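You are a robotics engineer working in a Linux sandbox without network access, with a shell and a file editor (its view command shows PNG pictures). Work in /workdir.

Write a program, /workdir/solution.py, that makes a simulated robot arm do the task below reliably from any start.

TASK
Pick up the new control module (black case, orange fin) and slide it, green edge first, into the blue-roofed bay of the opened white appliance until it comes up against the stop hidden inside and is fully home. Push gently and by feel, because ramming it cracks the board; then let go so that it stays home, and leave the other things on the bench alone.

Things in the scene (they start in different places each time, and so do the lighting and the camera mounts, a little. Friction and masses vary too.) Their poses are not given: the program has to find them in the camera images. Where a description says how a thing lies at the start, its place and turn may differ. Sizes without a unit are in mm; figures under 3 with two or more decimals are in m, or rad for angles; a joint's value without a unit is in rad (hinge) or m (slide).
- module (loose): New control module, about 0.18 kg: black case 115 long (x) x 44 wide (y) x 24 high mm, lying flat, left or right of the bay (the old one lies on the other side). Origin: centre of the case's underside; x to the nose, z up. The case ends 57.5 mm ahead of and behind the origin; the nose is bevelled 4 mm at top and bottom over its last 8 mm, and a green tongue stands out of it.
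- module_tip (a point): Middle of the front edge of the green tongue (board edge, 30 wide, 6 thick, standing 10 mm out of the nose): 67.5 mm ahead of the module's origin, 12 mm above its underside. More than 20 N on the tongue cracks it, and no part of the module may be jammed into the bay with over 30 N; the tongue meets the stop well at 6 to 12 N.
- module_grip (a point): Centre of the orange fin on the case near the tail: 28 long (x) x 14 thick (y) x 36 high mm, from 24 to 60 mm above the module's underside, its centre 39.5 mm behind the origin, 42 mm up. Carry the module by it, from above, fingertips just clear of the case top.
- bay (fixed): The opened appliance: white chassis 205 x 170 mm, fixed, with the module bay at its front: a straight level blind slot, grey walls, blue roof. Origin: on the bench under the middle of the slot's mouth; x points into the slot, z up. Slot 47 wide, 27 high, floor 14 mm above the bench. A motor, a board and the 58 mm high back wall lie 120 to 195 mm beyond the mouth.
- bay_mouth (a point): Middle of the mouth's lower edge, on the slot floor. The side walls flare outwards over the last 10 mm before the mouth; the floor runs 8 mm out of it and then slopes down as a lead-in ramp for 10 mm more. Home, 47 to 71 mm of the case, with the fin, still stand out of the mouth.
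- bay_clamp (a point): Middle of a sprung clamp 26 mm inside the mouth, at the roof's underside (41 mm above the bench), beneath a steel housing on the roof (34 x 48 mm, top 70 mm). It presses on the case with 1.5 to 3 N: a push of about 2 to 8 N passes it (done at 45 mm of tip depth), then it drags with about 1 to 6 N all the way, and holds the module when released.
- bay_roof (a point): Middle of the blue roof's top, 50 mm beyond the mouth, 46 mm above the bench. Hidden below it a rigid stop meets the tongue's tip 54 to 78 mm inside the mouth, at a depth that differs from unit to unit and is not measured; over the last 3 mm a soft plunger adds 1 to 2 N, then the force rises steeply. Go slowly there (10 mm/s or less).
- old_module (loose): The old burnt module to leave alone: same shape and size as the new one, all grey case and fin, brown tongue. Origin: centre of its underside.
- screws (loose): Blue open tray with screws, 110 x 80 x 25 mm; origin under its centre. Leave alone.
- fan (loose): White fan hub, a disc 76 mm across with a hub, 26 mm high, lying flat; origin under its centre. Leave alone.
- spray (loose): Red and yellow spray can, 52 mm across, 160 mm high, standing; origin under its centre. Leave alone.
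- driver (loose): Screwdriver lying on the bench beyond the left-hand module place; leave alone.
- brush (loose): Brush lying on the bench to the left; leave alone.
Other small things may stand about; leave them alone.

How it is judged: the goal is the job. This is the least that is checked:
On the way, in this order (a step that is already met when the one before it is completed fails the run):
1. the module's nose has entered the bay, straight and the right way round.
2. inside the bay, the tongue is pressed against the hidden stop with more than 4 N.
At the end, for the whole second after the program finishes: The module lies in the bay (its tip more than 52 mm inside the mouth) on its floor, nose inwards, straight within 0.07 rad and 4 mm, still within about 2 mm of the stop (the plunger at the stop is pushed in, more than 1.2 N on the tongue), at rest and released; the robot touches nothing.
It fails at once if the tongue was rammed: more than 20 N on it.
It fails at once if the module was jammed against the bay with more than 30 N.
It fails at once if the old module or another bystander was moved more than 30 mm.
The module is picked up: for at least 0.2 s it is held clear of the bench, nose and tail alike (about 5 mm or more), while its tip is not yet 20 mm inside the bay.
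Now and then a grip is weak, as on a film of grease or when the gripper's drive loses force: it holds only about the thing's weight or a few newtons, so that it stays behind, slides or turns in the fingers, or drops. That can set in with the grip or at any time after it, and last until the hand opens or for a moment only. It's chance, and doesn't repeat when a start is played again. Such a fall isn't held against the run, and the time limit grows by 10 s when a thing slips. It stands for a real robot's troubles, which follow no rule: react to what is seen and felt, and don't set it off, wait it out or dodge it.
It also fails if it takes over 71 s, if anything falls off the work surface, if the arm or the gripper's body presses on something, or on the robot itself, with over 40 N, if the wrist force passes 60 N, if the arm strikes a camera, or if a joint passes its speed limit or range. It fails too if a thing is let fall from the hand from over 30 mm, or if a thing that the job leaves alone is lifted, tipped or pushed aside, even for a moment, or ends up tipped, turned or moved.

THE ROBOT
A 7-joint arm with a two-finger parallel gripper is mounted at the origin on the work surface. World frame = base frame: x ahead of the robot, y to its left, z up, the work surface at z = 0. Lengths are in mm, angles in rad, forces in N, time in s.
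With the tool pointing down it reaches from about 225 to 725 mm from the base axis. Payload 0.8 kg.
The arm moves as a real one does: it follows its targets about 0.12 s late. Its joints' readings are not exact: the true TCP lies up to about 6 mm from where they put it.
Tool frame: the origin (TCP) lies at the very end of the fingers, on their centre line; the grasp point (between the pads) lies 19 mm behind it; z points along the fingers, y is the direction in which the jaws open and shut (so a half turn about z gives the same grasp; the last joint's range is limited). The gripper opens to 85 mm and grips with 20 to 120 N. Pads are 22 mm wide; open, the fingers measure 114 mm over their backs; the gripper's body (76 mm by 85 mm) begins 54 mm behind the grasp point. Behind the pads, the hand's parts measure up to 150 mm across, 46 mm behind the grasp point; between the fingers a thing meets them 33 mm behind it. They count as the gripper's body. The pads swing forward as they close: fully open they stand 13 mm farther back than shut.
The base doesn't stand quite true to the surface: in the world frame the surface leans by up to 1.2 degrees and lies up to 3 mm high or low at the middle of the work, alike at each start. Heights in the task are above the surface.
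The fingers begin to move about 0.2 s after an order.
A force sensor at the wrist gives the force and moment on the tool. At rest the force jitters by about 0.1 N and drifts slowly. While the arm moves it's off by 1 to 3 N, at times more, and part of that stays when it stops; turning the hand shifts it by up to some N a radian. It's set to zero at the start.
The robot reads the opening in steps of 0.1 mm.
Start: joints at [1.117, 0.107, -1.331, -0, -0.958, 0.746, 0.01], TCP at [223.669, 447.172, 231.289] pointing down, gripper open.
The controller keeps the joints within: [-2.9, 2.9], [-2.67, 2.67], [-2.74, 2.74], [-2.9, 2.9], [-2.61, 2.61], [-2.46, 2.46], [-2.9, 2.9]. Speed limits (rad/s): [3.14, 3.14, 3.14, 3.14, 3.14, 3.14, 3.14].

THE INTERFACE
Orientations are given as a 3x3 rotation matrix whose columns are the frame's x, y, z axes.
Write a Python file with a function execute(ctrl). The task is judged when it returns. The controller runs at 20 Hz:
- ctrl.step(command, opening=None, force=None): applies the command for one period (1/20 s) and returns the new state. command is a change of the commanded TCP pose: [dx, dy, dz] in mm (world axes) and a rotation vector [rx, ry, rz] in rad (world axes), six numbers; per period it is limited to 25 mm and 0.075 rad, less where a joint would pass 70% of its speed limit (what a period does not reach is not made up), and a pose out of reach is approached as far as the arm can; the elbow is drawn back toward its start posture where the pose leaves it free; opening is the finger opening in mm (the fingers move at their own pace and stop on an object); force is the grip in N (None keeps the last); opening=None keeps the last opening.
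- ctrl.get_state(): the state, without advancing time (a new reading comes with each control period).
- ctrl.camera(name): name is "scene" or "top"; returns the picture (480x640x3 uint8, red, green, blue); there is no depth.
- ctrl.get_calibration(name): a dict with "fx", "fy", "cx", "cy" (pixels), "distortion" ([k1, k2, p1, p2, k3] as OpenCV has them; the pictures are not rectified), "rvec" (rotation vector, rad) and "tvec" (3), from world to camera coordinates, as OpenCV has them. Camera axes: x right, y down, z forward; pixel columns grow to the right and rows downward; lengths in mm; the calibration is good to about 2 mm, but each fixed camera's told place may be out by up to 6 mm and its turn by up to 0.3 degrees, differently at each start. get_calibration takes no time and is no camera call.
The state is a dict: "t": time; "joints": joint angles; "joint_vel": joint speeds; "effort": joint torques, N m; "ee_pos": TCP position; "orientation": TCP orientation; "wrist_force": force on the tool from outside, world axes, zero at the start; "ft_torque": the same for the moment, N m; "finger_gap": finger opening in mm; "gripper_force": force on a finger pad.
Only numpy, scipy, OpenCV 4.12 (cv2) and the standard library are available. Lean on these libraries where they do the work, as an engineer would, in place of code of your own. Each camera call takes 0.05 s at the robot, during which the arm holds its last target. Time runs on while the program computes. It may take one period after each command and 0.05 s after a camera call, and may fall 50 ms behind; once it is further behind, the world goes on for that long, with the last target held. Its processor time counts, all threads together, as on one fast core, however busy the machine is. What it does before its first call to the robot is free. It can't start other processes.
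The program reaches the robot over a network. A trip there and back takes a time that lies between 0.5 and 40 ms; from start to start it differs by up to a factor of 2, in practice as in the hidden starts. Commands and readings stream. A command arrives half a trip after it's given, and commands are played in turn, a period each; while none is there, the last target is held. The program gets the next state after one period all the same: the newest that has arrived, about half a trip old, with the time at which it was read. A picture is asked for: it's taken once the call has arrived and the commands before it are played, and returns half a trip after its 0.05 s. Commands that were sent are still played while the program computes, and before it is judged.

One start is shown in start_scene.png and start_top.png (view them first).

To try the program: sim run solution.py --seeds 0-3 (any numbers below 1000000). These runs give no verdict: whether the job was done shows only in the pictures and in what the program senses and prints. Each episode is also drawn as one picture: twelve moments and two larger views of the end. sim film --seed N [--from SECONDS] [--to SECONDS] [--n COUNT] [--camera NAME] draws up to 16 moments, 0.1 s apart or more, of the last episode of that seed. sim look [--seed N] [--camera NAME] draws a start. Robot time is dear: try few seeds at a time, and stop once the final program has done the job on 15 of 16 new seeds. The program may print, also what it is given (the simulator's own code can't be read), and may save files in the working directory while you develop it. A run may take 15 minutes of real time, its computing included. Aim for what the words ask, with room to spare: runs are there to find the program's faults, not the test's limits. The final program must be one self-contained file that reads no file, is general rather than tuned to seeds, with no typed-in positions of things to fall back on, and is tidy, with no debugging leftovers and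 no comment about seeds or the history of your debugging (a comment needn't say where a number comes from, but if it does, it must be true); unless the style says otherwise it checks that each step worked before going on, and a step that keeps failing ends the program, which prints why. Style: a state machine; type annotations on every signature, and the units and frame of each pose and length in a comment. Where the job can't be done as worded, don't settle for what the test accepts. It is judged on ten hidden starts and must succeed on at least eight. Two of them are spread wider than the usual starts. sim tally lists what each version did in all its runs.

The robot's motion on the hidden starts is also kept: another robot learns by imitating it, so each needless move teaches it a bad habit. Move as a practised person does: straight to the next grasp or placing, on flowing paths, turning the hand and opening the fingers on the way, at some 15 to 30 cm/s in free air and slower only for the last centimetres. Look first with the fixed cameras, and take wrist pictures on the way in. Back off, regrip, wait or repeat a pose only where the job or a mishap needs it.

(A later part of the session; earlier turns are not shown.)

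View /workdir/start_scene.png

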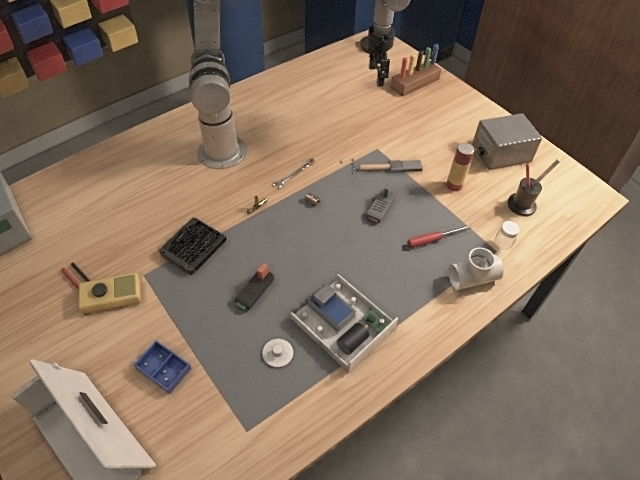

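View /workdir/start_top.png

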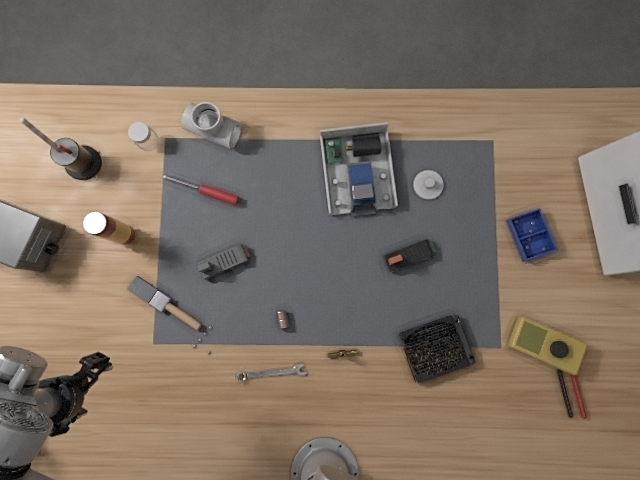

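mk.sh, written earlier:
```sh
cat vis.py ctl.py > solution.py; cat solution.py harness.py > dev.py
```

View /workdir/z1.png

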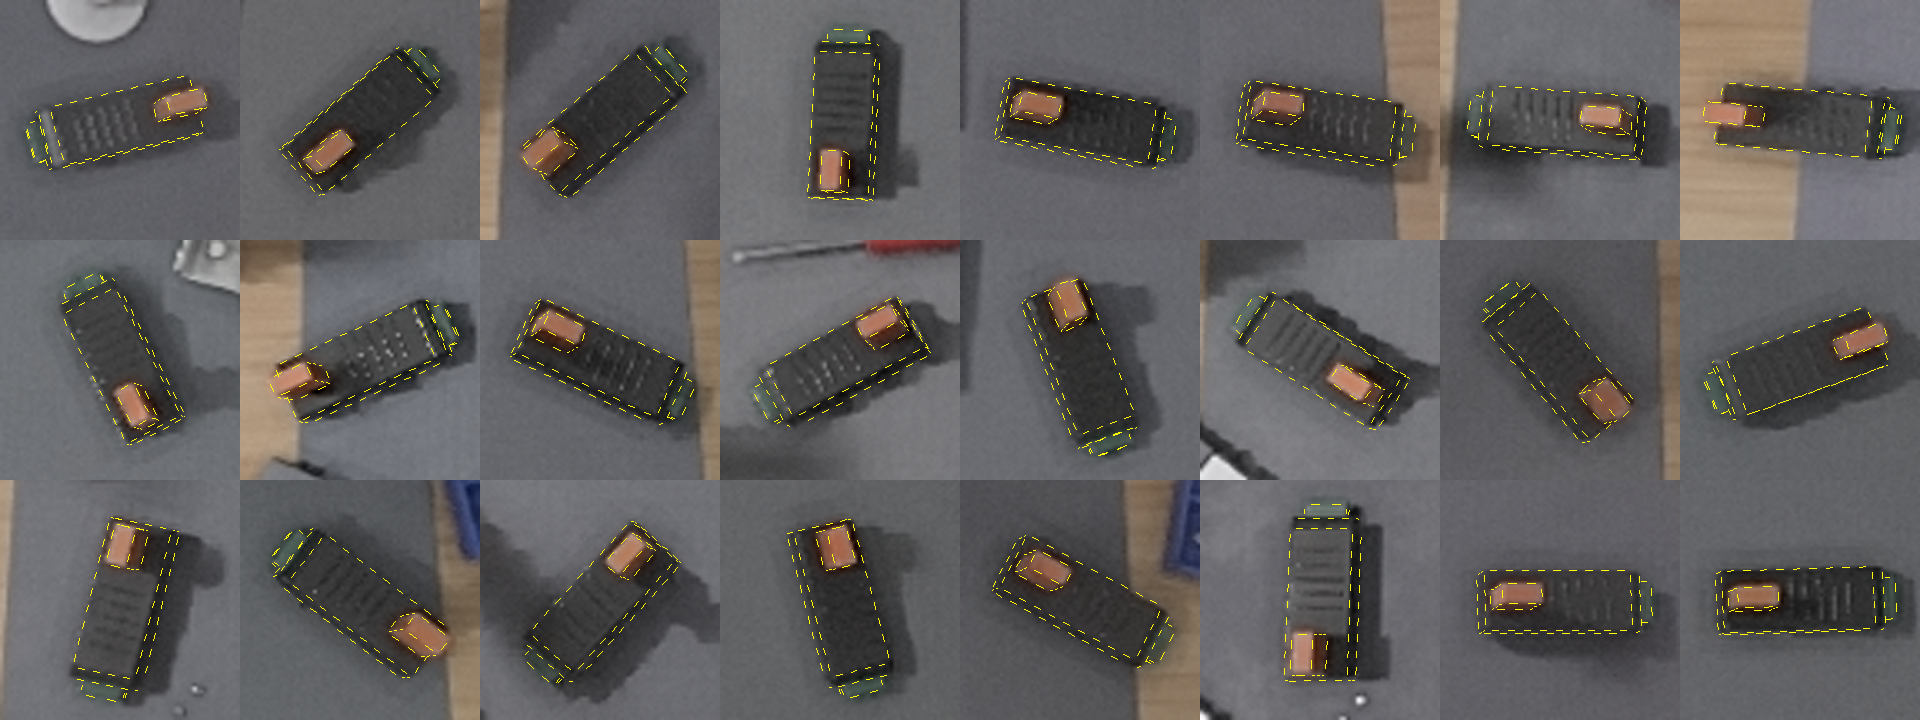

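```bash
cd /workdir; cat > tm.py <<'E'
exec(open("ts.py").read().split("for i in range(8)")[0])
W=solution.WORK_AREA;O=[]
for i in [*range(8),*range(20,44)]:
    solution.WORK_AREA=W;j=Job(C(pickle.load(open(f"data/s{i}.pkl","rb"))));j.survey();cs=list(j.cameras.values());Y=np.radians(np.arange(0,360,6));r=[i]
    for cams,M,T,keep,y in((cs,MODULE_MARKS,j.module@GRASP,200,Y),(cs[:1],BAY_MARKS,j.bay@pose((70,0,0)),900,np.radians(np.arange(-90,91,4)))):
        sc=colour_score(cams,M);solution.WORK_AREA=W;a=search_bench(cams,M,keep,y)
        solution.WORK_AREA=W[np.linalg.norm(W[:,:2]-T[:2,3],axis=1)>80];b=search_bench(cams,M,keep,y);r+=[*sc(np.array([a,b]))]
        if M is MODULE_MARKS:
            solution.WORK_AREA=W;r+=[np.degrees(wrap(yaw_of(a)-yaw_of(T))),sc(search_bench(cams,M,keep,Y[np.abs(wrap(Y-yaw_of(T)))>.45])[None])[0]]
    O.append(r)
O=np.array(O);np.set_printoptions(precision=2);print("seed true other yawerr wrongyaw bay otherbay");print(O[np.argsort(O[:,1]-np.maximum(O[:,2],O[:,4]))][:10]);print(np.abs(O[:,3]).max(),(O[:,5]-O[:,6]).min())
E
python3 tm.py; (cat dev.py fault.py; cat <<'E'
_PLAN={"18251":("carry",40)};WRIST_RANGE=2.24
_fa=Job.find_again
def _fb(self): self.sight_doubted=True;return _fa(self)
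Job.find_again=_fb
E
) > devg.py; sim run devg.py --seeds 1
```

```text
seed true other yawerr wrongyaw bay otherbay
[[26.    0.5   0.46  3.14  0.46  0.87  0.54]
 [40.    0.57  0.37 -6.15  0.53  0.82  0.52]
 [34.    0.6   0.32 -4.2   0.54  0.78  0.5 ]
 [38.    0.62  0.46 -2.1   0.53  0.83  0.53]
 [41.    0.52  0.35 -5.87  0.43  0.63  0.51]
 [25.    0.54  0.44 -7.54  0.44  0.76  0.53]
 [ 6.    0.6   0.34  0.72  0.5   0.67  0.51]
 [28.    0.55  0.43  1.44  0.44  0.85  0.56]
 [ 2.    0.73  0.46 -0.66  0.62  0.92  0.51]
 [36.    0.58  0.45 -0.91  0.47  0.84  0.51]]
7.5358282495020275 0.12737001478672028
seed 1: ran (22.59 s, 0.51 s of it while the program computed)
  peaks (forces smoothed over 0.04 s; joint_speed as a share of its limit): {'wrist_N': 19.8, 'joint_speed': 0.5}
  printed:
    INJECT carry 40
    6.3 s: the module slipped in the fingers or touched something.
    The module is home, its tip about 63 mm inside the bay.
    18251 survey@0.0 reach@0.5 grip@3.1 carry@4.0 set_down@6.3 release@6.7 find_again@7.8 reach@9.8 grip@11.8 carry@12.6 aim@13.6 insert@14.4 ease@18.9 release@19.5 check@21.2
seed 1 drawn, picture: /workdir/pics/film_72_1.png
1 run
```

```bash
cd /workdir; python3 show.py 18251 all 1 | awk '{f=sqrt($15^2+$16^2+$17^2); if(f>7 && $1!="inse" && $1!="ease")print}' | head; python3 - <<'E'
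s=open("vis.py").read()
def rep(a,b):
    global s
    assert a in s,a
    s=s.replace(a,b)
rep("        return np.average(fits, axis=0, weights=[weight for _, weight, _ in marks])","        return np.exp(np.average(np.log(np.add(fits, 0.1)), axis=0, weights=[mark[1] for mark in marks])) - 0.1")
rep('''"""Rates poses of a thing by how well its colours fit the pictures, from 0 to 1."""''','''"""Rates poses of a thing by how well its colours fit the pictures, from 0 to 1.

    The mean over the colours is geometric, so that a look-alike lacking one of them rates low.
    """''')
rep('''        self.grey = 1.0  # brightness of the bench mat
''','''        self.mat = np.ones(3)  # red, green and blue of the grey bench mat
''')
rep("        self.grey = float(np.median(self.sample(self.project(WORK_AREA[::41])).mean(axis=-1)))\n",'''        colours = self.sample(self.project(WORK_AREA[::41]))
        tint = np.ptp(colours, axis=1)
        self.mat = np.median(colours[tint <= np.median(tint)], axis=0)
''')
rep("light = np.log(rgb[..., 1] / self.grey)","light = np.log(rgb[..., 1] / self.mat[1])")
rep("            margins = [(-0.05 - red) / 0.15, (0.08 - blue) / 0.12]","            mat_red, _, mat_blue = np.log(self.mat / self.mat[1])  # a faint hue, so judged against the mat's\n            margins = [(mat_red - 0.04 - red) / 0.13, (mat_blue + 0.01 - blue) / 0.08]")
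rep("(-0.08 - light) / 0.3","(-0.04 - light) / 0.3")
rep("from dataclasses import dataclass\n","")
rep('''def pitch_of(frame: Pose) -> float:
    return float(-np.arcsin(frame[2, 0]))


''',"")
rep("def yaw_of(frame: Pose) -> float:\n",'def yaw_of(frame: Pose) -> float:\n    """Heading (rad) of a frame\'s x axis in its parent frame."""\n')
rep('"""Pixels of points (bench frame, mm)."""','"""Pixels of points (bench frame, mm): cv2.projectPoints without its costly Jacobian."""')
rep("grid = np.resize","table = np.resize");rep("self.picture, grid,","self.picture, table,")
rep("The part of the bench within the arm's reach where","The part of the bench where")
rep("# measured by touching the bench with the fingertips.","# which is alike at each start. It was measured by touching the bench with the fingertips.")
open("vis.py","w").write(s)
E
sh mk.sh; python3 tm.py; cat > tl.py <<'E'
import pickle,glob,solution
from solution import *
np.set_printoptions(precision=1,suppress=True,linewidth=200)
of=solution.fit;R=[]
def nf(*a,**k):
    r=of(*a,**k);R.append(r[1]);return r
solution.fit=nf
for f in sorted(glob.glob("data/r[0-9]*.pkl")+glob.glob("keep/*.pkl")):
    d=pickle.load(open(f,"rb"));o=[f];seen=set()
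    for i in d["I"]:
        if i["cam"]!="scene" or i["name"] in seen:continue
        seen.add(i["name"]);c=Camera(d["cal"]["scene"]);c.pose=i["campose"];c.show(i["im"]);j=Job.__new__(Job);j.bay=i["bay"]
        if i["name"]=="aim":
            h=i["target"];e=h@i["held"];T,sc=of([c],MODULE,HELD_MARKS,e,(20,16,0,0,0,0),[(HAND,h),(BAY,i["bay"])]);o+=["aim %.2f"%sc,relative(e,T)[:2,3]]
        if i["name"] in("check","find_again"):
            o+=["| slot",j.find_in_slot([c]),"%.2f %.0f"%(R[-1],j.seen_tip()[0])]
        if i["name"]=="find_again":o+=["bench",j.find_on_bench([c],0),"%.2f"%R[-1],j.seen_tip()[:2]]
    print(*o)
E
python3 tl.py
```

```text
set_ 6.72 tip -29.9 -0.2 31.3 cmd -31.9 0.6 22.2 yp -0.0 -0.3 F -4.7 1.5 14.2 M 0.15 0.808 -0.03 g 14.6 7
rele 6.77 tip -29.9 -0.4 31.2 cmd -31.9 0.6 20.2 yp -0.1 -0.2 F -5.8 2.2 20.3 M 0.22 1.053 -0.05 g 14.6 10
rele 6.82 tip -29.9 -0.3 31.2 cmd -29.9 -0.2 31.3 yp -0.1 -0.2 F -5.5 2.3 18.0 M 0.22 1.018 -0.04 g 14.6 9
rele 6.87 tip -30.0 -0.3 31.5 cmd -29.9 -0.2 31.3 yp -0.1 -0.3 F -3.5 1.8 7.3 M 0.18 0.616 -0.02 g 14.6 4
seed true other yawerr wrongyaw bay otherbay
[[26.    0.43  0.33  3.01  0.33  0.91  0.4 ]
 [40.    0.52  0.25  5.49  0.36  0.84  0.36]
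 [25.    0.47  0.27 -7.34  0.29  0.8   0.39]
 [31.    0.51  0.33 -1.34  0.33  0.88  0.25]
 [38.    0.57  0.3  -2.59  0.38  0.87  0.45]
 [28.    0.51  0.23  1.46  0.32  0.87  0.47]
 [36.    0.54  0.3  -0.77  0.33  0.88  0.4 ]
 [33.    0.49  0.27  1.17  0.27  0.91  0.35]
 [41.    0.53  0.23  0.35  0.32  0.62  0.34]
 [34.    0.58  0.19 -3.71  0.36  0.82  0.31]]
7.339867621427012 0.282845385570216
data/r03996.pkl aim 0.73 [ 3.2 -1.4] | slot True 0.76 69
data/r04245.pkl aim 0.41 [-2.4 -3.1] | slot True 0.60 79
data/r08523.pkl aim 0.52 [ 3.  -0.7]
data/r17068.pkl aim 0.56 [-0.8  0.7] | slot True 0.51 73
data/r18251.pkl | slot False 0.73 -38 bench True 0.73 [-41.1  -1.2] aim 0.68 [-1.4  1.6] | slot True 0.78 63
data/r31644.pkl aim 0.75 [2.6 2.3] | slot True 0.87 74 bench False 0.44 [ 16.4 -81.4] | slot True 0.85 72
data/r45661.pkl aim 0.79 [-1.2 -6.4]
data/r49990.pkl aim 0.87 [-2.3 -4.8] | slot False 0.69 -35 | slot False 0.72 -36 bench True 0.77 [-35.1  -5. ]
data/r74867.pkl aim 0.66 [-7.6 -4.8] | slot True 0.62 71 bench False 0.34 [61.5  0.7] | slot True 0.58 71
data/r81077.pkl aim 0.83 [ 8.4 -5.6] | slot True 0.88 61 bench False 0.41 [ 34.2 -54.3] | slot True 0.83 60
data/r82928.pkl aim 0.52 [12. -7.] | slot True 0.60 10 bench False 0.39 [  6.3 -15.8]
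data/r86376.pkl aim 0.45 [ 4.7 -8.2] | slot False 0.70 -18 bench True 0.52 [-24.8   1.6] | slot True 0.57 62
keep/r03996.pkl | slot False 0.07 87 | slot False 0.07 91 bench True 0.86 [  77.3 -331.7] aim 0.84 [-4.8  0.8]
keep/r17068.pkl aim 0.60 [-4.9  0.7] | slot False 0.63 -36 | slot False 0.63 -36 bench True 0.63 [-35.8  -2.6]
keep/r18251.pkl aim 0.77 [0.8 3.8] | slot False 0.68 -41 | slot False 0.68 -41 bench True 0.74 [-40.7   2.6]
keep/r49990.pkl aim 0.87 [-2.3 -4.8] | slot False 0.69 -35 | slot False 0.72 -36 bench True 0.77 [-35.1  -5. ]
keep/r74867.pkl aim 0.70 [-7.8 -4.5] | slot False 0.66 -37 | slot False 0.63 -38 bench True 0.66 [-39.6  -6.3]
keep/r81077.pkl aim 0.84 [ 4.2 -5.7] | slot True 0.80 59
keep/slipmouth.pkl aim 0.52 [12. -7.] | slot True 0.60 10 bench False 0.39 [  6.3 -15.8]
```

```bash
cd /workdir; python3 - <<'E' &&
s=open("ctl.py").read()
def rep(a,b):
    global s
    assert a in s,a
    s=s.replace(a,b)
rep("score > 0.45 and","score > 0.35 and");rep("if score < 0.5:","if score < 0.45:");rep("(cameras, 0.35)","(cameras, 0.28)");rep("(cameras, 0.4)","(cameras, 0.35)");rep("(cameras, 0.5)","(cameras, 0.45)")
rep('''        if np.linalg.norm((self.hand - self.target)[:3, 3]) < 20 and abs(yaw_of(relative(self.hand, self.target))) < 0.04:
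''','''        short = relative(self.target, self.hand)  # the hand in its target's frame, mm
        if np.linalg.norm(short[:3, 3]) < 20 and abs(yaw_of(short)) < 0.04:
''')
rep("            short = relative(self.target, self.hand)\n","            short = relative(self.target, self.hand)  # the hand in its target's frame, mm\n")
rep('''        aside = pose(yaw=np.arctan2(arm.target[1, 3], arm.target[0, 3]) + 0.5) @ pose((290, 0, 200), wrist_turn(arm.target))
''','''        bearing = np.arctan2(arm.target[1, 3], arm.target[0, 3]) + 0.5  # rad about the robot's base
        aside = pose(yaw=bearing) @ pose((290, 0, 200), wrist_turn(arm.target))  # bench frame, mm
''')
rep("# the hand's first target","# the hand's first target, bench frame, mm")
rep("# commanded hand pose","# commanded hand pose, bench frame, mm")
rep("module's frame: fingertips","module's frame, mm: fingertips");rep("# module frame: under","# module frame, mm: under");rep("# bay frame: the point about which the module is let rock","# bay frame, mm: the point about which the module may rock")
rep("# its extent, bay frame, mm","# bay frame, mm");rep("# its weight (N)","# the module's weight (N)")
rep("FLOOR = 14.0\n","FLOOR = 14.0  # height of the slot's floor\n");rep("MISHAPS = 5\n","MISHAPS = 5  # failed steps that are remedied before the job is given up\n")
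rep("# N on the tongue at which the push ends; the arm's lag adds about 1 N","# N above the drag at which the push ends; the arm's lag adds about 1 N")
rep("JAM_FORCE = 14.0  # N\n","JAM_FORCE = 14.0  # N across the slot, or against drawing back, that counts as a jam\n")
rep("# bench frame; set by","# bench frame, mm; set by");rep("in the hand's frame\n","in the hand's frame, mm\n");rep("slid to, bay frame","slid to, bay frame, mm")
rep("        goal = self.module @ GRASP\n","        goal = self.module @ GRASP  # bench frame, mm\n")
rep("0, ENTRY[2])))\n","0, ENTRY[2])))  # bench frame, mm\n")
rep("        expected = hand @ self.held\n","        expected = hand @ self.held  # the module, bench frame, mm\n")
rep("relative(expected, seen)[:3, 3]\n","relative(expected, seen)[:3, 3]  # module frame, mm\n")
rep("self.bay[:3, 1])\n","self.bay[:3, 1])  # bench frame, mm\n")
rep("        start, wrenches, touched = self.tip_for(arm.target)[:3, 3], [], arm.guard(3.0)\n","        start = self.tip_for(arm.target)[:3, 3]  # bay frame, mm\n        wrenches, touched = [], arm.guard(3.0)\n")
rep("pose((0.5, 0, 0))\n","pose((0.5, 0, 0))  # bench frame, mm\n");rep("yaw_of(arm.target))\n","yaw_of(arm.target))  # bench frame, mm\n")
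rep("        tip = self.tip_for(arm.target)\n","        tip = self.tip_for(arm.target)  # bay frame, mm\n");rep("0, 0)) @ tip)\n","0, 0)) @ tip)  # bench frame, mm\n")
rep("THROAT[:3, 3]) / 1000\n","THROAT[:3, 3]) / 1000  # bay axes, m\n")
rep("MODULE.pieces[:, 2])\n","MODULE.pieces[:, 2])  # bay frame, mm\n")
rep("goal[:3, 3] + arrive\n","goal[:3, 3] + arrive  # bench frame, mm, as are the detours\n")
rep('''        for arm.squeeze in np.linspace(LIGHT_GRIP, GRIP_FORCE, 3)[1:]:
''','''        for squeeze in ((LIGHT_GRIP + GRIP_FORCE) / 2, GRIP_FORCE):
            arm.squeeze = squeeze
''')
rep('''def execute(ctrl: Any) -> None:
''','''def execute(ctrl: Any) -> None:
    """Do the job, or print why it had to be given up."""
''')
open("ctl.py","w").write(s)
E
sh mk.sh && awk 'length>120' solution.py && grep -n "print(" solution.py && sim run solution.py --seeds 1000-1007
```

```text
532:        print(f"{self.arm.state['t']:.1f} s: {what}.")
781:            print(f"The module is home, its tip about {self.seen_tip()[0]:.0f} mm inside the bay.")
826:        print(f"Stopped: {failure}.")
seed 1000: ran (15.09 s, 0.35 s of it while the program computed)
  peaks (forces smoothed over 0.04 s; joint_speed as a share of its limit): {'wrist_N': 11.46, 'joint_speed': 0.32}
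  printed:
    The module is home, its tip about 69 mm inside the bay.
seed 1001: ran (19.5 s, 0.59 s of it while the program computed)
  peaks (forces smoothed over 0.04 s; joint_speed as a share of its limit): {'wrist_N': 11.15, 'joint_speed': 0.27}
  printed:
    5.3 s: the module slipped in the fingers or touched something.
    The module is home, its tip about 57 mm inside the bay.
seed 1002: ran (15.79 s, 0.34 s of it while the program computed)
  peaks (forces smoothed over 0.04 s; joint_speed as a share of its limit): {'wrist_N': 11.43, 'joint_speed': 0.27}
  printed:
    The module is home, its tip about 61 mm inside the bay.
seed 1003: ran (17.69 s, 0.34 s of it while the program computed)
  peaks (forces smoothed over 0.04 s; joint_speed as a share of its limit): {'wrist_N': 11.03, 'joint_speed': 0.38}
  printed:
    The module is home, its tip about 73 mm inside the bay.
seed 1004: ran (16.59 s, 0.31 s of it while the program computed)
  peaks (forces smoothed over 0.04 s; joint_speed as a share of its limit): {'wrist_N': 11.06, 'joint_speed': 0.55}
  printed:
    The module is home, its tip about 72 mm inside the bay.
seed 1005: ran (18.7 s, 0.3 s of it while the program computed)
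  peaks (forces smoothed over 0.04 s; joint_speed as a share of its limit): {'wrist_N': 11.02, 'joint_speed': 0.37}
  printed:
    The module is home, its tip about 77 mm inside the bay.
seed 1006: ran (21.73 s, 0.57 s of it while the program computed)
  peaks (forces smoothed over 0.04 s; joint_speed as a share of its limit): {'wrist_N': 11.78, 'joint_speed': 0.31}
  printed:
    6.0 s: the module sags in the fingers.
    The module is home, its tip about 75 mm inside the bay.
seed 1007: ran (15.21 s, 0.33 s of it while the program computed)
  peaks (forces smoothed over 0.04 s; joint_speed as a share of its limit): {'wrist_N': 11.79, 'joint_speed': 0.33}
  printed:
    The module is home, its tip about 71 mm inside the bay.
seed 1000 drawn, picture: /workdir/pics/film_80_1000.png
seed 1001 drawn, picture: /workdir/pics/film_80_1001.png
seed 1002 drawn, picture: /workdir/pics/film_80_1002.png
seed 1003 drawn, picture: /workdir/pics/film_80_1003.png
seed 1004 drawn, picture: /workdir/pics/film_80_1004.png
seed 1005 drawn, picture: /workdir/pics/film_80_1005.png
seed 1006 drawn, picture: /workdir/pics/film_80_1006.png
seed 1007 drawn, picture: /workdir/pics/film_80_1007.png
8 run
```

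```bash
cd /workdir; sim film --seed 1001 --from 4.8 --to 9 --n 12 --camera scene; sim film --seed 1006 --from 3.5 --to 10 --n 12 --camera scene; python3 -c "
import cv2,numpy as np
A=[cv2.imread(f'pics/film_80_{s}.png')[675:,600:] for s in range(1000,1008)]
cv2.imwrite('z1.png',np.vstack([np.hstack([a[:,90:570] for a in A[i:i+4]]) for i in(0,4)]))"; cp $(ls -t pics/*1006* | head -1) z2.png; cp $(ls -t pics/*1001* | head -1) z3.png
```

View /workdir/z1.png

View /workdir/z2.png

View /workdir/z3.png

```text
picture: /workdir/pics/part_0_1001.png
picture: /workdir/pics/part_1_1006.png
```

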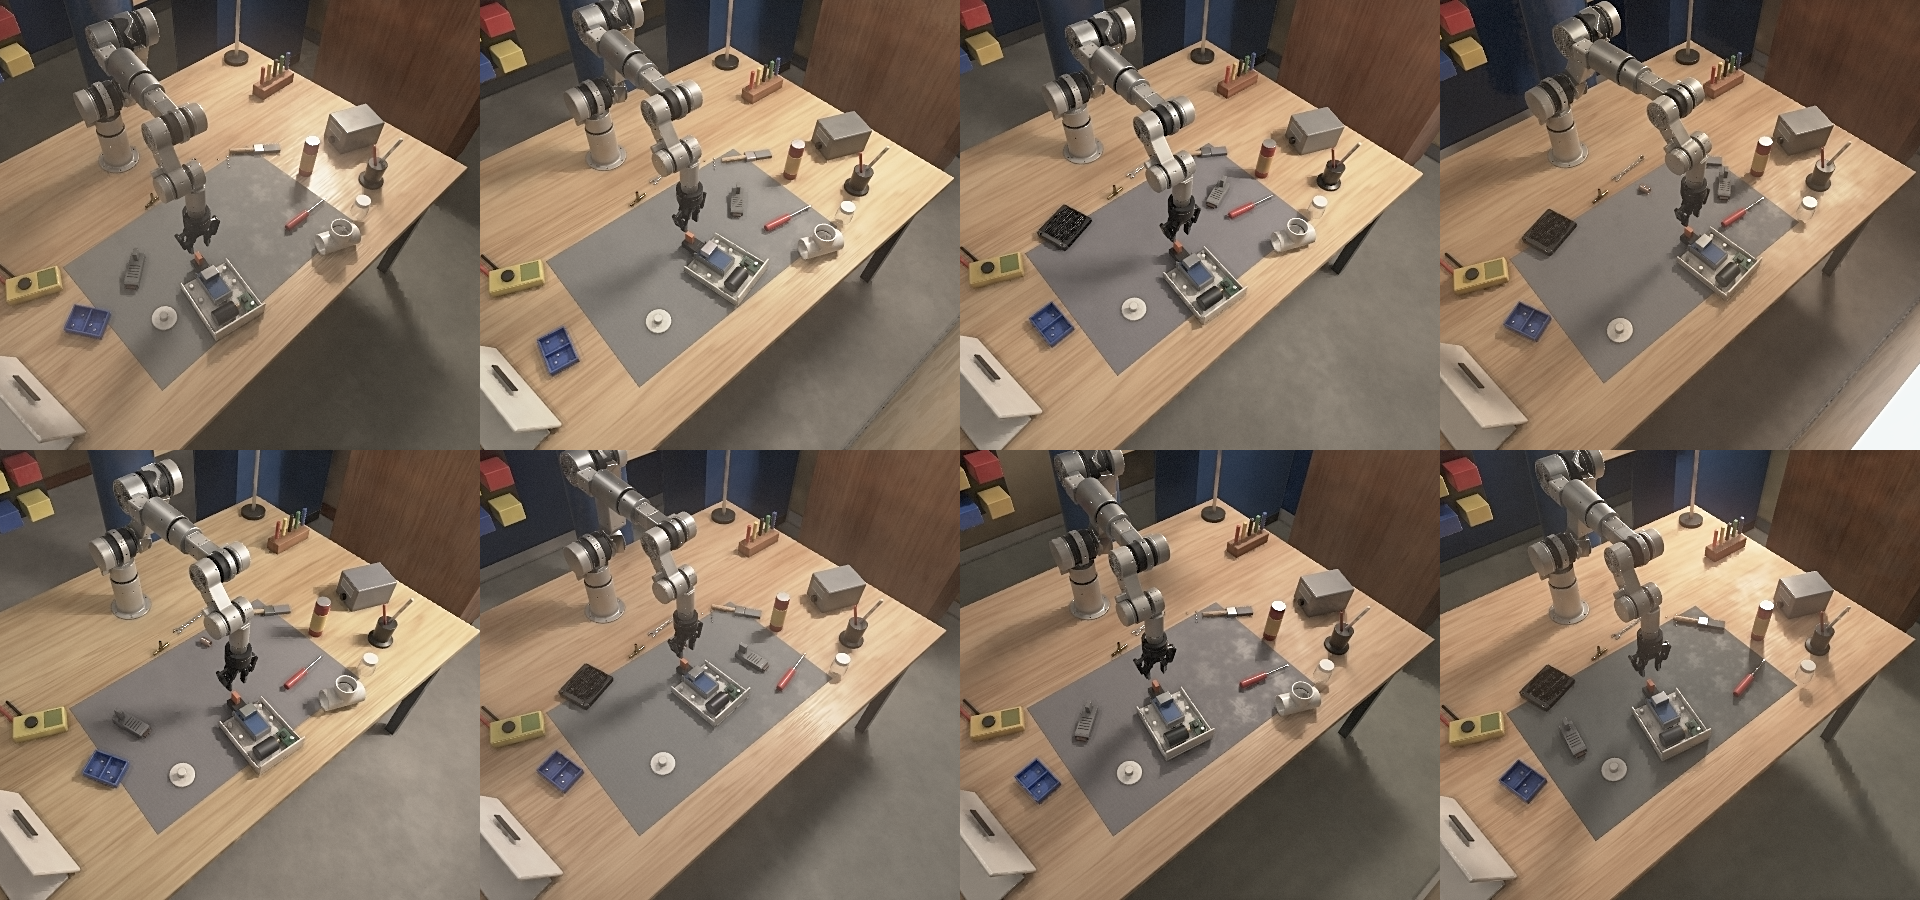

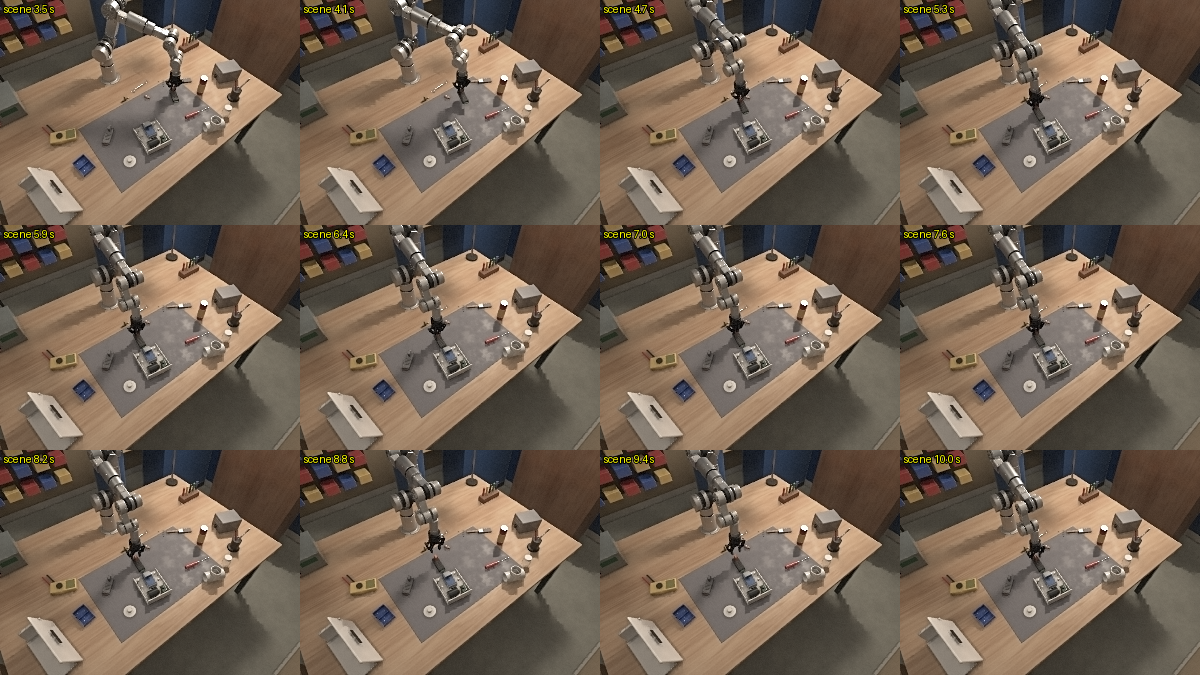

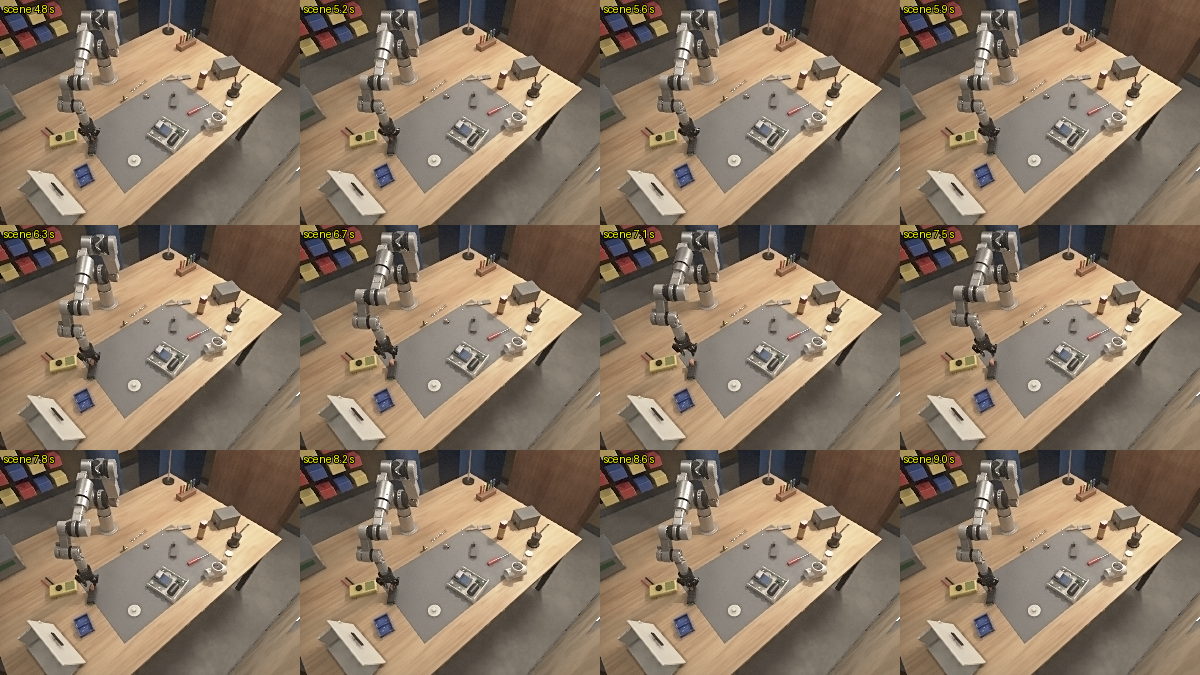

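```bash
cd /workdir; sim run dev.py --seeds 1001,1006 | grep -v drawn | tee o.txt; k=$(grep survey@ o.txt | tail -1 | awk '{print $1}'); python3 show.py $k carry,aim,back_out 1 5.0 6.4
```

```text
seed 1001: ran (15.77 s, 0.38 s of it while the program computed)
  peaks (forces smoothed over 0.04 s; joint_speed as a share of its limit): {'wrist_N': 10.92, 'joint_speed': 0.27}
  printed:
    The module is home, its tip about 56 mm inside the bay.
    20880 survey@0.0 reach@0.5 grip@4.4 carry@5.2 aim@7.2 insert@8.1 ease@12.0 release@12.7 check@14.4
seed 1006: ran (15.57 s, 0.34 s of it while the program computed)
  peaks (forces smoothed over 0.04 s; joint_speed as a share of its limit): {'wrist_N': 11.42, 'joint_speed': 0.31}
  printed:
    The module is home, its tip about 75 mm inside the bay.
    51841 survey@0.0 reach@0.5 grip@2.5 carry@3.3 aim@5.3 insert@6.1 ease@11.9 release@12.5 check@14.2
2 run
Traceback (most recent call last):
  File "/workdir/show.py", line 9, in <module>
    print(s["name"][:4],"%.2f"%s["t"],"tip %.1f %.1f %.1f"%tuple(t[:3,3]),"cmd %.1f %.1f %.1f"%tuple(c[:3,3]),"yp %.1f %.1f"%(np.degrees(yaw_of(t)),np.degrees(pitch_of(t))),"F %.1f %.1f %.1f"%tuple(s["wrist_force"]@w[:3,:3]),"M %.2f %.3f %.2f"%tuple(s["ft_torque"]@w[:3,:3]),"g %.1f %.0f"%(s["finger_gap"],s["gripper_force"]))
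                                                                                                                                                               ^^^^^^^^
NameError: name 'pitch_of' is not defined
```

```bash
cd /workdir; sed -i 's/^from solution import \*/from solution import *\npitch_of=lambda f:-np.arcsin(f[2,0])/' show.py; python3 show.py 51841 carry,aim 2 5.2 6.2; sim run solution.py --seeds 1008-1015 | tee o.txt | grep -v drawn; python3 - <<'E'
import cv2,numpy as np,re,ast
A=[cv2.imread(f)[675:,600:] for f in re.findall(r"picture: (\S+)",open("o.txt").read())]
cv2.imwrite('z1.png',np.vstack([np.hstack([a[:,90:570] for a in A[i:i+4]]) for i in(0,4)]))
t=ast.parse(open("solution.py").read())
print("unannotated",[n.name for n in ast.walk(t) if isinstance(n,ast.FunctionDef) and (n.returns is None or any(a.annotation is None and a.arg!="self" for a in n.args.args))])
E
sim tally | tail -8
```

View /workdir/z1.png

```text
carr 5.21 tip -27.7 -0.3 27.0 cmd -27.0 0.0 25.0 yp -0.0 -0.1 F -0.7 0.6 -2.0 M -0.02 0.042 -0.01 g 13.3 46
aim 5.37 tip -29.3 -0.8 25.7 cmd -29.3 -0.7 25.0 yp 0.0 -0.0 F -0.8 1.0 -1.3 M -0.02 0.051 0.00 g 13.3 46
aim 5.47 tip -27.9 -0.6 25.5 cmd -26.4 -0.7 24.6 yp 0.1 -0.1 F -1.2 1.2 -1.7 M -0.01 0.089 -0.00 g 13.3 46
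aim 5.57 tip -24.5 -0.6 24.9 cmd -23.5 -0.6 23.4 yp 0.0 -0.2 F -0.7 0.7 -1.4 M -0.01 0.066 -0.00 g 13.3 46
aim 5.67 tip -22.1 -0.4 23.0 cmd -20.6 -0.5 21.7 yp 0.0 -0.1 F -1.3 1.3 -1.8 M -0.02 0.058 -0.01 g 13.3 46
aim 5.77 tip -19.5 -0.4 21.0 cmd -17.7 -0.3 19.8 yp 0.0 -0.0 F -1.4 0.7 -1.9 M -0.02 0.061 -0.02 g 13.3 46
aim 5.87 tip -16.6 -0.3 19.0 cmd -14.8 -0.2 18.0 yp 0.0 0.0 F -1.1 0.8 -1.7 M -0.01 0.058 -0.01 g 13.3 46
aim 5.97 tip -13.9 -0.2 17.1 cmd -11.8 -0.1 16.3 yp 0.0 0.0 F -1.0 0.8 -1.5 M -0.02 0.066 -0.02 g 13.3 46
aim 6.07 tip -11.0 -0.1 15.6 cmd -8.9 -0.0 15.1 yp 0.0 0.0 F -0.7 0.5 -1.5 M -0.01 0.056 -0.02 g 13.3 46
seed 1008: ran (18.74 s, 0.31 s of it while the program computed)
  peaks (forces smoothed over 0.04 s; joint_speed as a share of its limit): {'wrist_N': 11.02, 'joint_speed': 0.56}
  printed:
    The module is home, its tip about 79 mm inside the bay.
seed 1009: ran (18.73 s, 0.35 s of it while the program computed)
  peaks (forces smoothed over 0.04 s; joint_speed as a share of its limit): {'wrist_N': 11.31, 'joint_speed': 0.51}
  printed:
    The module is home, its tip about 74 mm inside the bay.
seed 1010: ran (16.4 s, 0.32 s of it while the program computed)
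  peaks (forces smoothed over 0.04 s; joint_speed as a share of its limit): {'wrist_N': 11.14, 'joint_speed': 0.52}
  printed:
    The module is home, its tip about 75 mm inside the bay.
seed 1011: ran (16.33 s, 0.35 s of it while the program computed)
  peaks (forces smoothed over 0.04 s; joint_speed as a share of its limit): {'wrist_N': 10.35, 'joint_speed': 0.51}
  printed:
    The module is home, its tip about 59 mm inside the bay.
seed 1012: ran (16.18 s, 0.28 s of it while the program computed)
  peaks (forces smoothed over 0.04 s; joint_speed as a share of its limit): {'wrist_N': 11.26, 'joint_speed': 0.41}
  printed:
    The module is home, its tip about 67 mm inside the bay.
seed 1013: ran (17.17 s, 0.28 s of it while the program computed)
  peaks (forces smoothed over 0.04 s; joint_speed as a share of its limit): {'wrist_N': 11.62, 'joint_speed': 0.33}
  printed:
    The module is home, its tip about 75 mm inside the bay.
seed 1014: ran (16.49 s, 0.35 s of it while the program computed)
  peaks (forces smoothed over 0.04 s; joint_speed as a share of its limit): {'wrist_N': 11.07, 'joint_speed': 0.49}
  printed:
    The module is home, its tip about 70 mm inside the bay.
seed 1015: ran (15.51 s, 0.31 s of it while the program computed)
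  peaks (forces smoothed over 0.04 s; joint_speed as a share of its limit): {'wrist_N': 11.14, 'joint_speed': 0.56}
  printed:
    The module is home, its tip about 56 mm inside the bay.
8 run
unannotated []
version 14, devg.py: 3 runs, on seeds 2,7,9; peak wrist force 19 N, highest fall 5 mm, largest shift of a thing to be left alone 0 mm
version 15, devg.py: 2 runs, on seeds 4,9; peak wrist force 12 N, highest fall 1 mm, largest shift of a thing to be left alone 0 mm
version 16, devg.py: 2 runs, on seeds 4,9; peak wrist force 12 N, highest fall 0 mm, largest shift of a thing to be left alone 0 mm
version 17, devg.py: 1 runs, on seeds 1; peak wrist force 13 N, highest fall 0 mm, largest shift of a thing to be left alone 0 mm
version 18, grab.py: 24 runs, on seeds 20-43; peak wrist force 1 N, highest fall 0 mm, largest shift of a thing to be left alone 0 mm
version 19, devg.py: 1 runs, on seeds 1; peak wrist force 20 N, highest fall 31 mm, largest shift of a thing to be left alone 0 mm
version 20, solution.py as it stands: 16 runs, on seeds 1000-1015; peak wrist force 12 N, highest fall 1 mm, largest shift of a thing to be left alone 0 mm
version 21, dev.py: 2 runs, on seeds 1001,1006; peak wrist force 11 N, highest fall 0 mm, largest shift of a thing to be left alone 0 mm
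```

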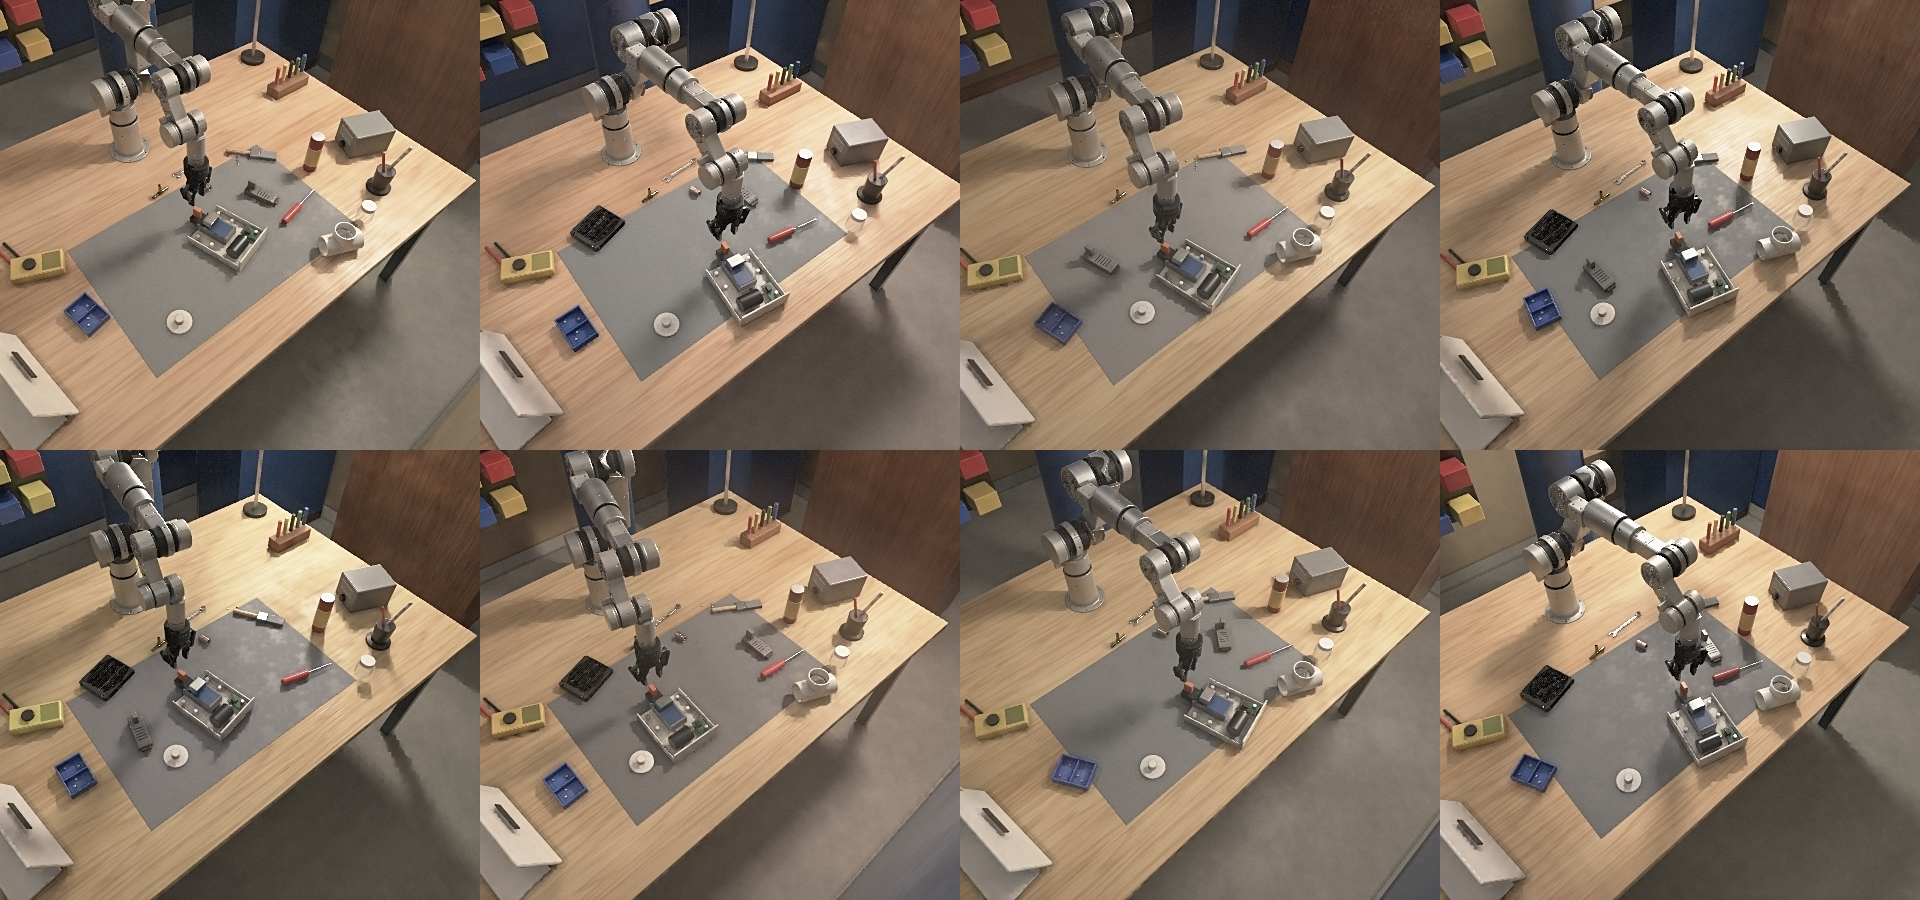

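```bash
cd /workdir; sim tally | head -15; mkdir -p dev; for f in *.py *.sh o.txt z?.png m_*.png data keep; do [ $f = solution.py ] || mv $f dev/; done; rm -rf __pycache__; ls
```

```text
versions 1-9: 30 runs
version 10, devf.py: 1 runs, on seeds 3; peak wrist force 12 N, highest fall 0 mm, largest shift of a thing to be left alone 0 mm
version 11, devg.py: 2 runs, on seeds 4,9; peak wrist force 13 N, highest fall 0 mm, largest shift of a thing to be left alone 0 mm
version 12, devg.py: 1 runs, on seeds 9; peak wrist force 13 N, highest fall 0 mm, largest shift of a thing to be left alone 0 mm
version 13, devf.py: 5 runs, on seeds 1-2,4,7,9; peak wrist force 20 N, highest fall 28 mm, largest shift of a thing to be left alone 0 mm
version 14, devg.py: 3 runs, on seeds 2,7,9; peak wrist force 19 N, highest fall 5 mm, largest shift of a thing to be left alone 0 mm
version 15, devg.py: 2 runs, on seeds 4,9; peak wrist force 12 N, highest fall 1 mm, largest shift of a thing to be left alone 0 mm
version 16, devg.py: 2 runs, on seeds 4,9; peak wrist force 12 N, highest fall 0 mm, largest shift of a thing to be left alone 0 mm
version 17, devg.py: 1 runs, on seeds 1; peak wrist force 13 N, highest fall 0 mm, largest shift of a thing to be left alone 0 mm
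version 18, grab.py: 24 runs, on seeds 20-43; peak wrist force 1 N, highest fall 0 mm, largest shift of a thing to be left alone 0 mm
version 19, devg.py: 1 runs, on seeds 1; peak wrist force 20 N, highest fall 31 mm, largest shift of a thing to be left alone 0 mm
version 20, solution.py as it stands: 16 runs, on seeds 1000-1015; peak wrist force 12 N, highest fall 1 mm, largest shift of a thing to be left alone 0 mm
version 21, dev.py: 2 runs, on seeds 1001,1006; peak wrist force 11 N, highest fall 0 mm, largest shift of a thing to be left alone 0 mm
dev
pics
solution.py
start_scene.png
start_top.png
```

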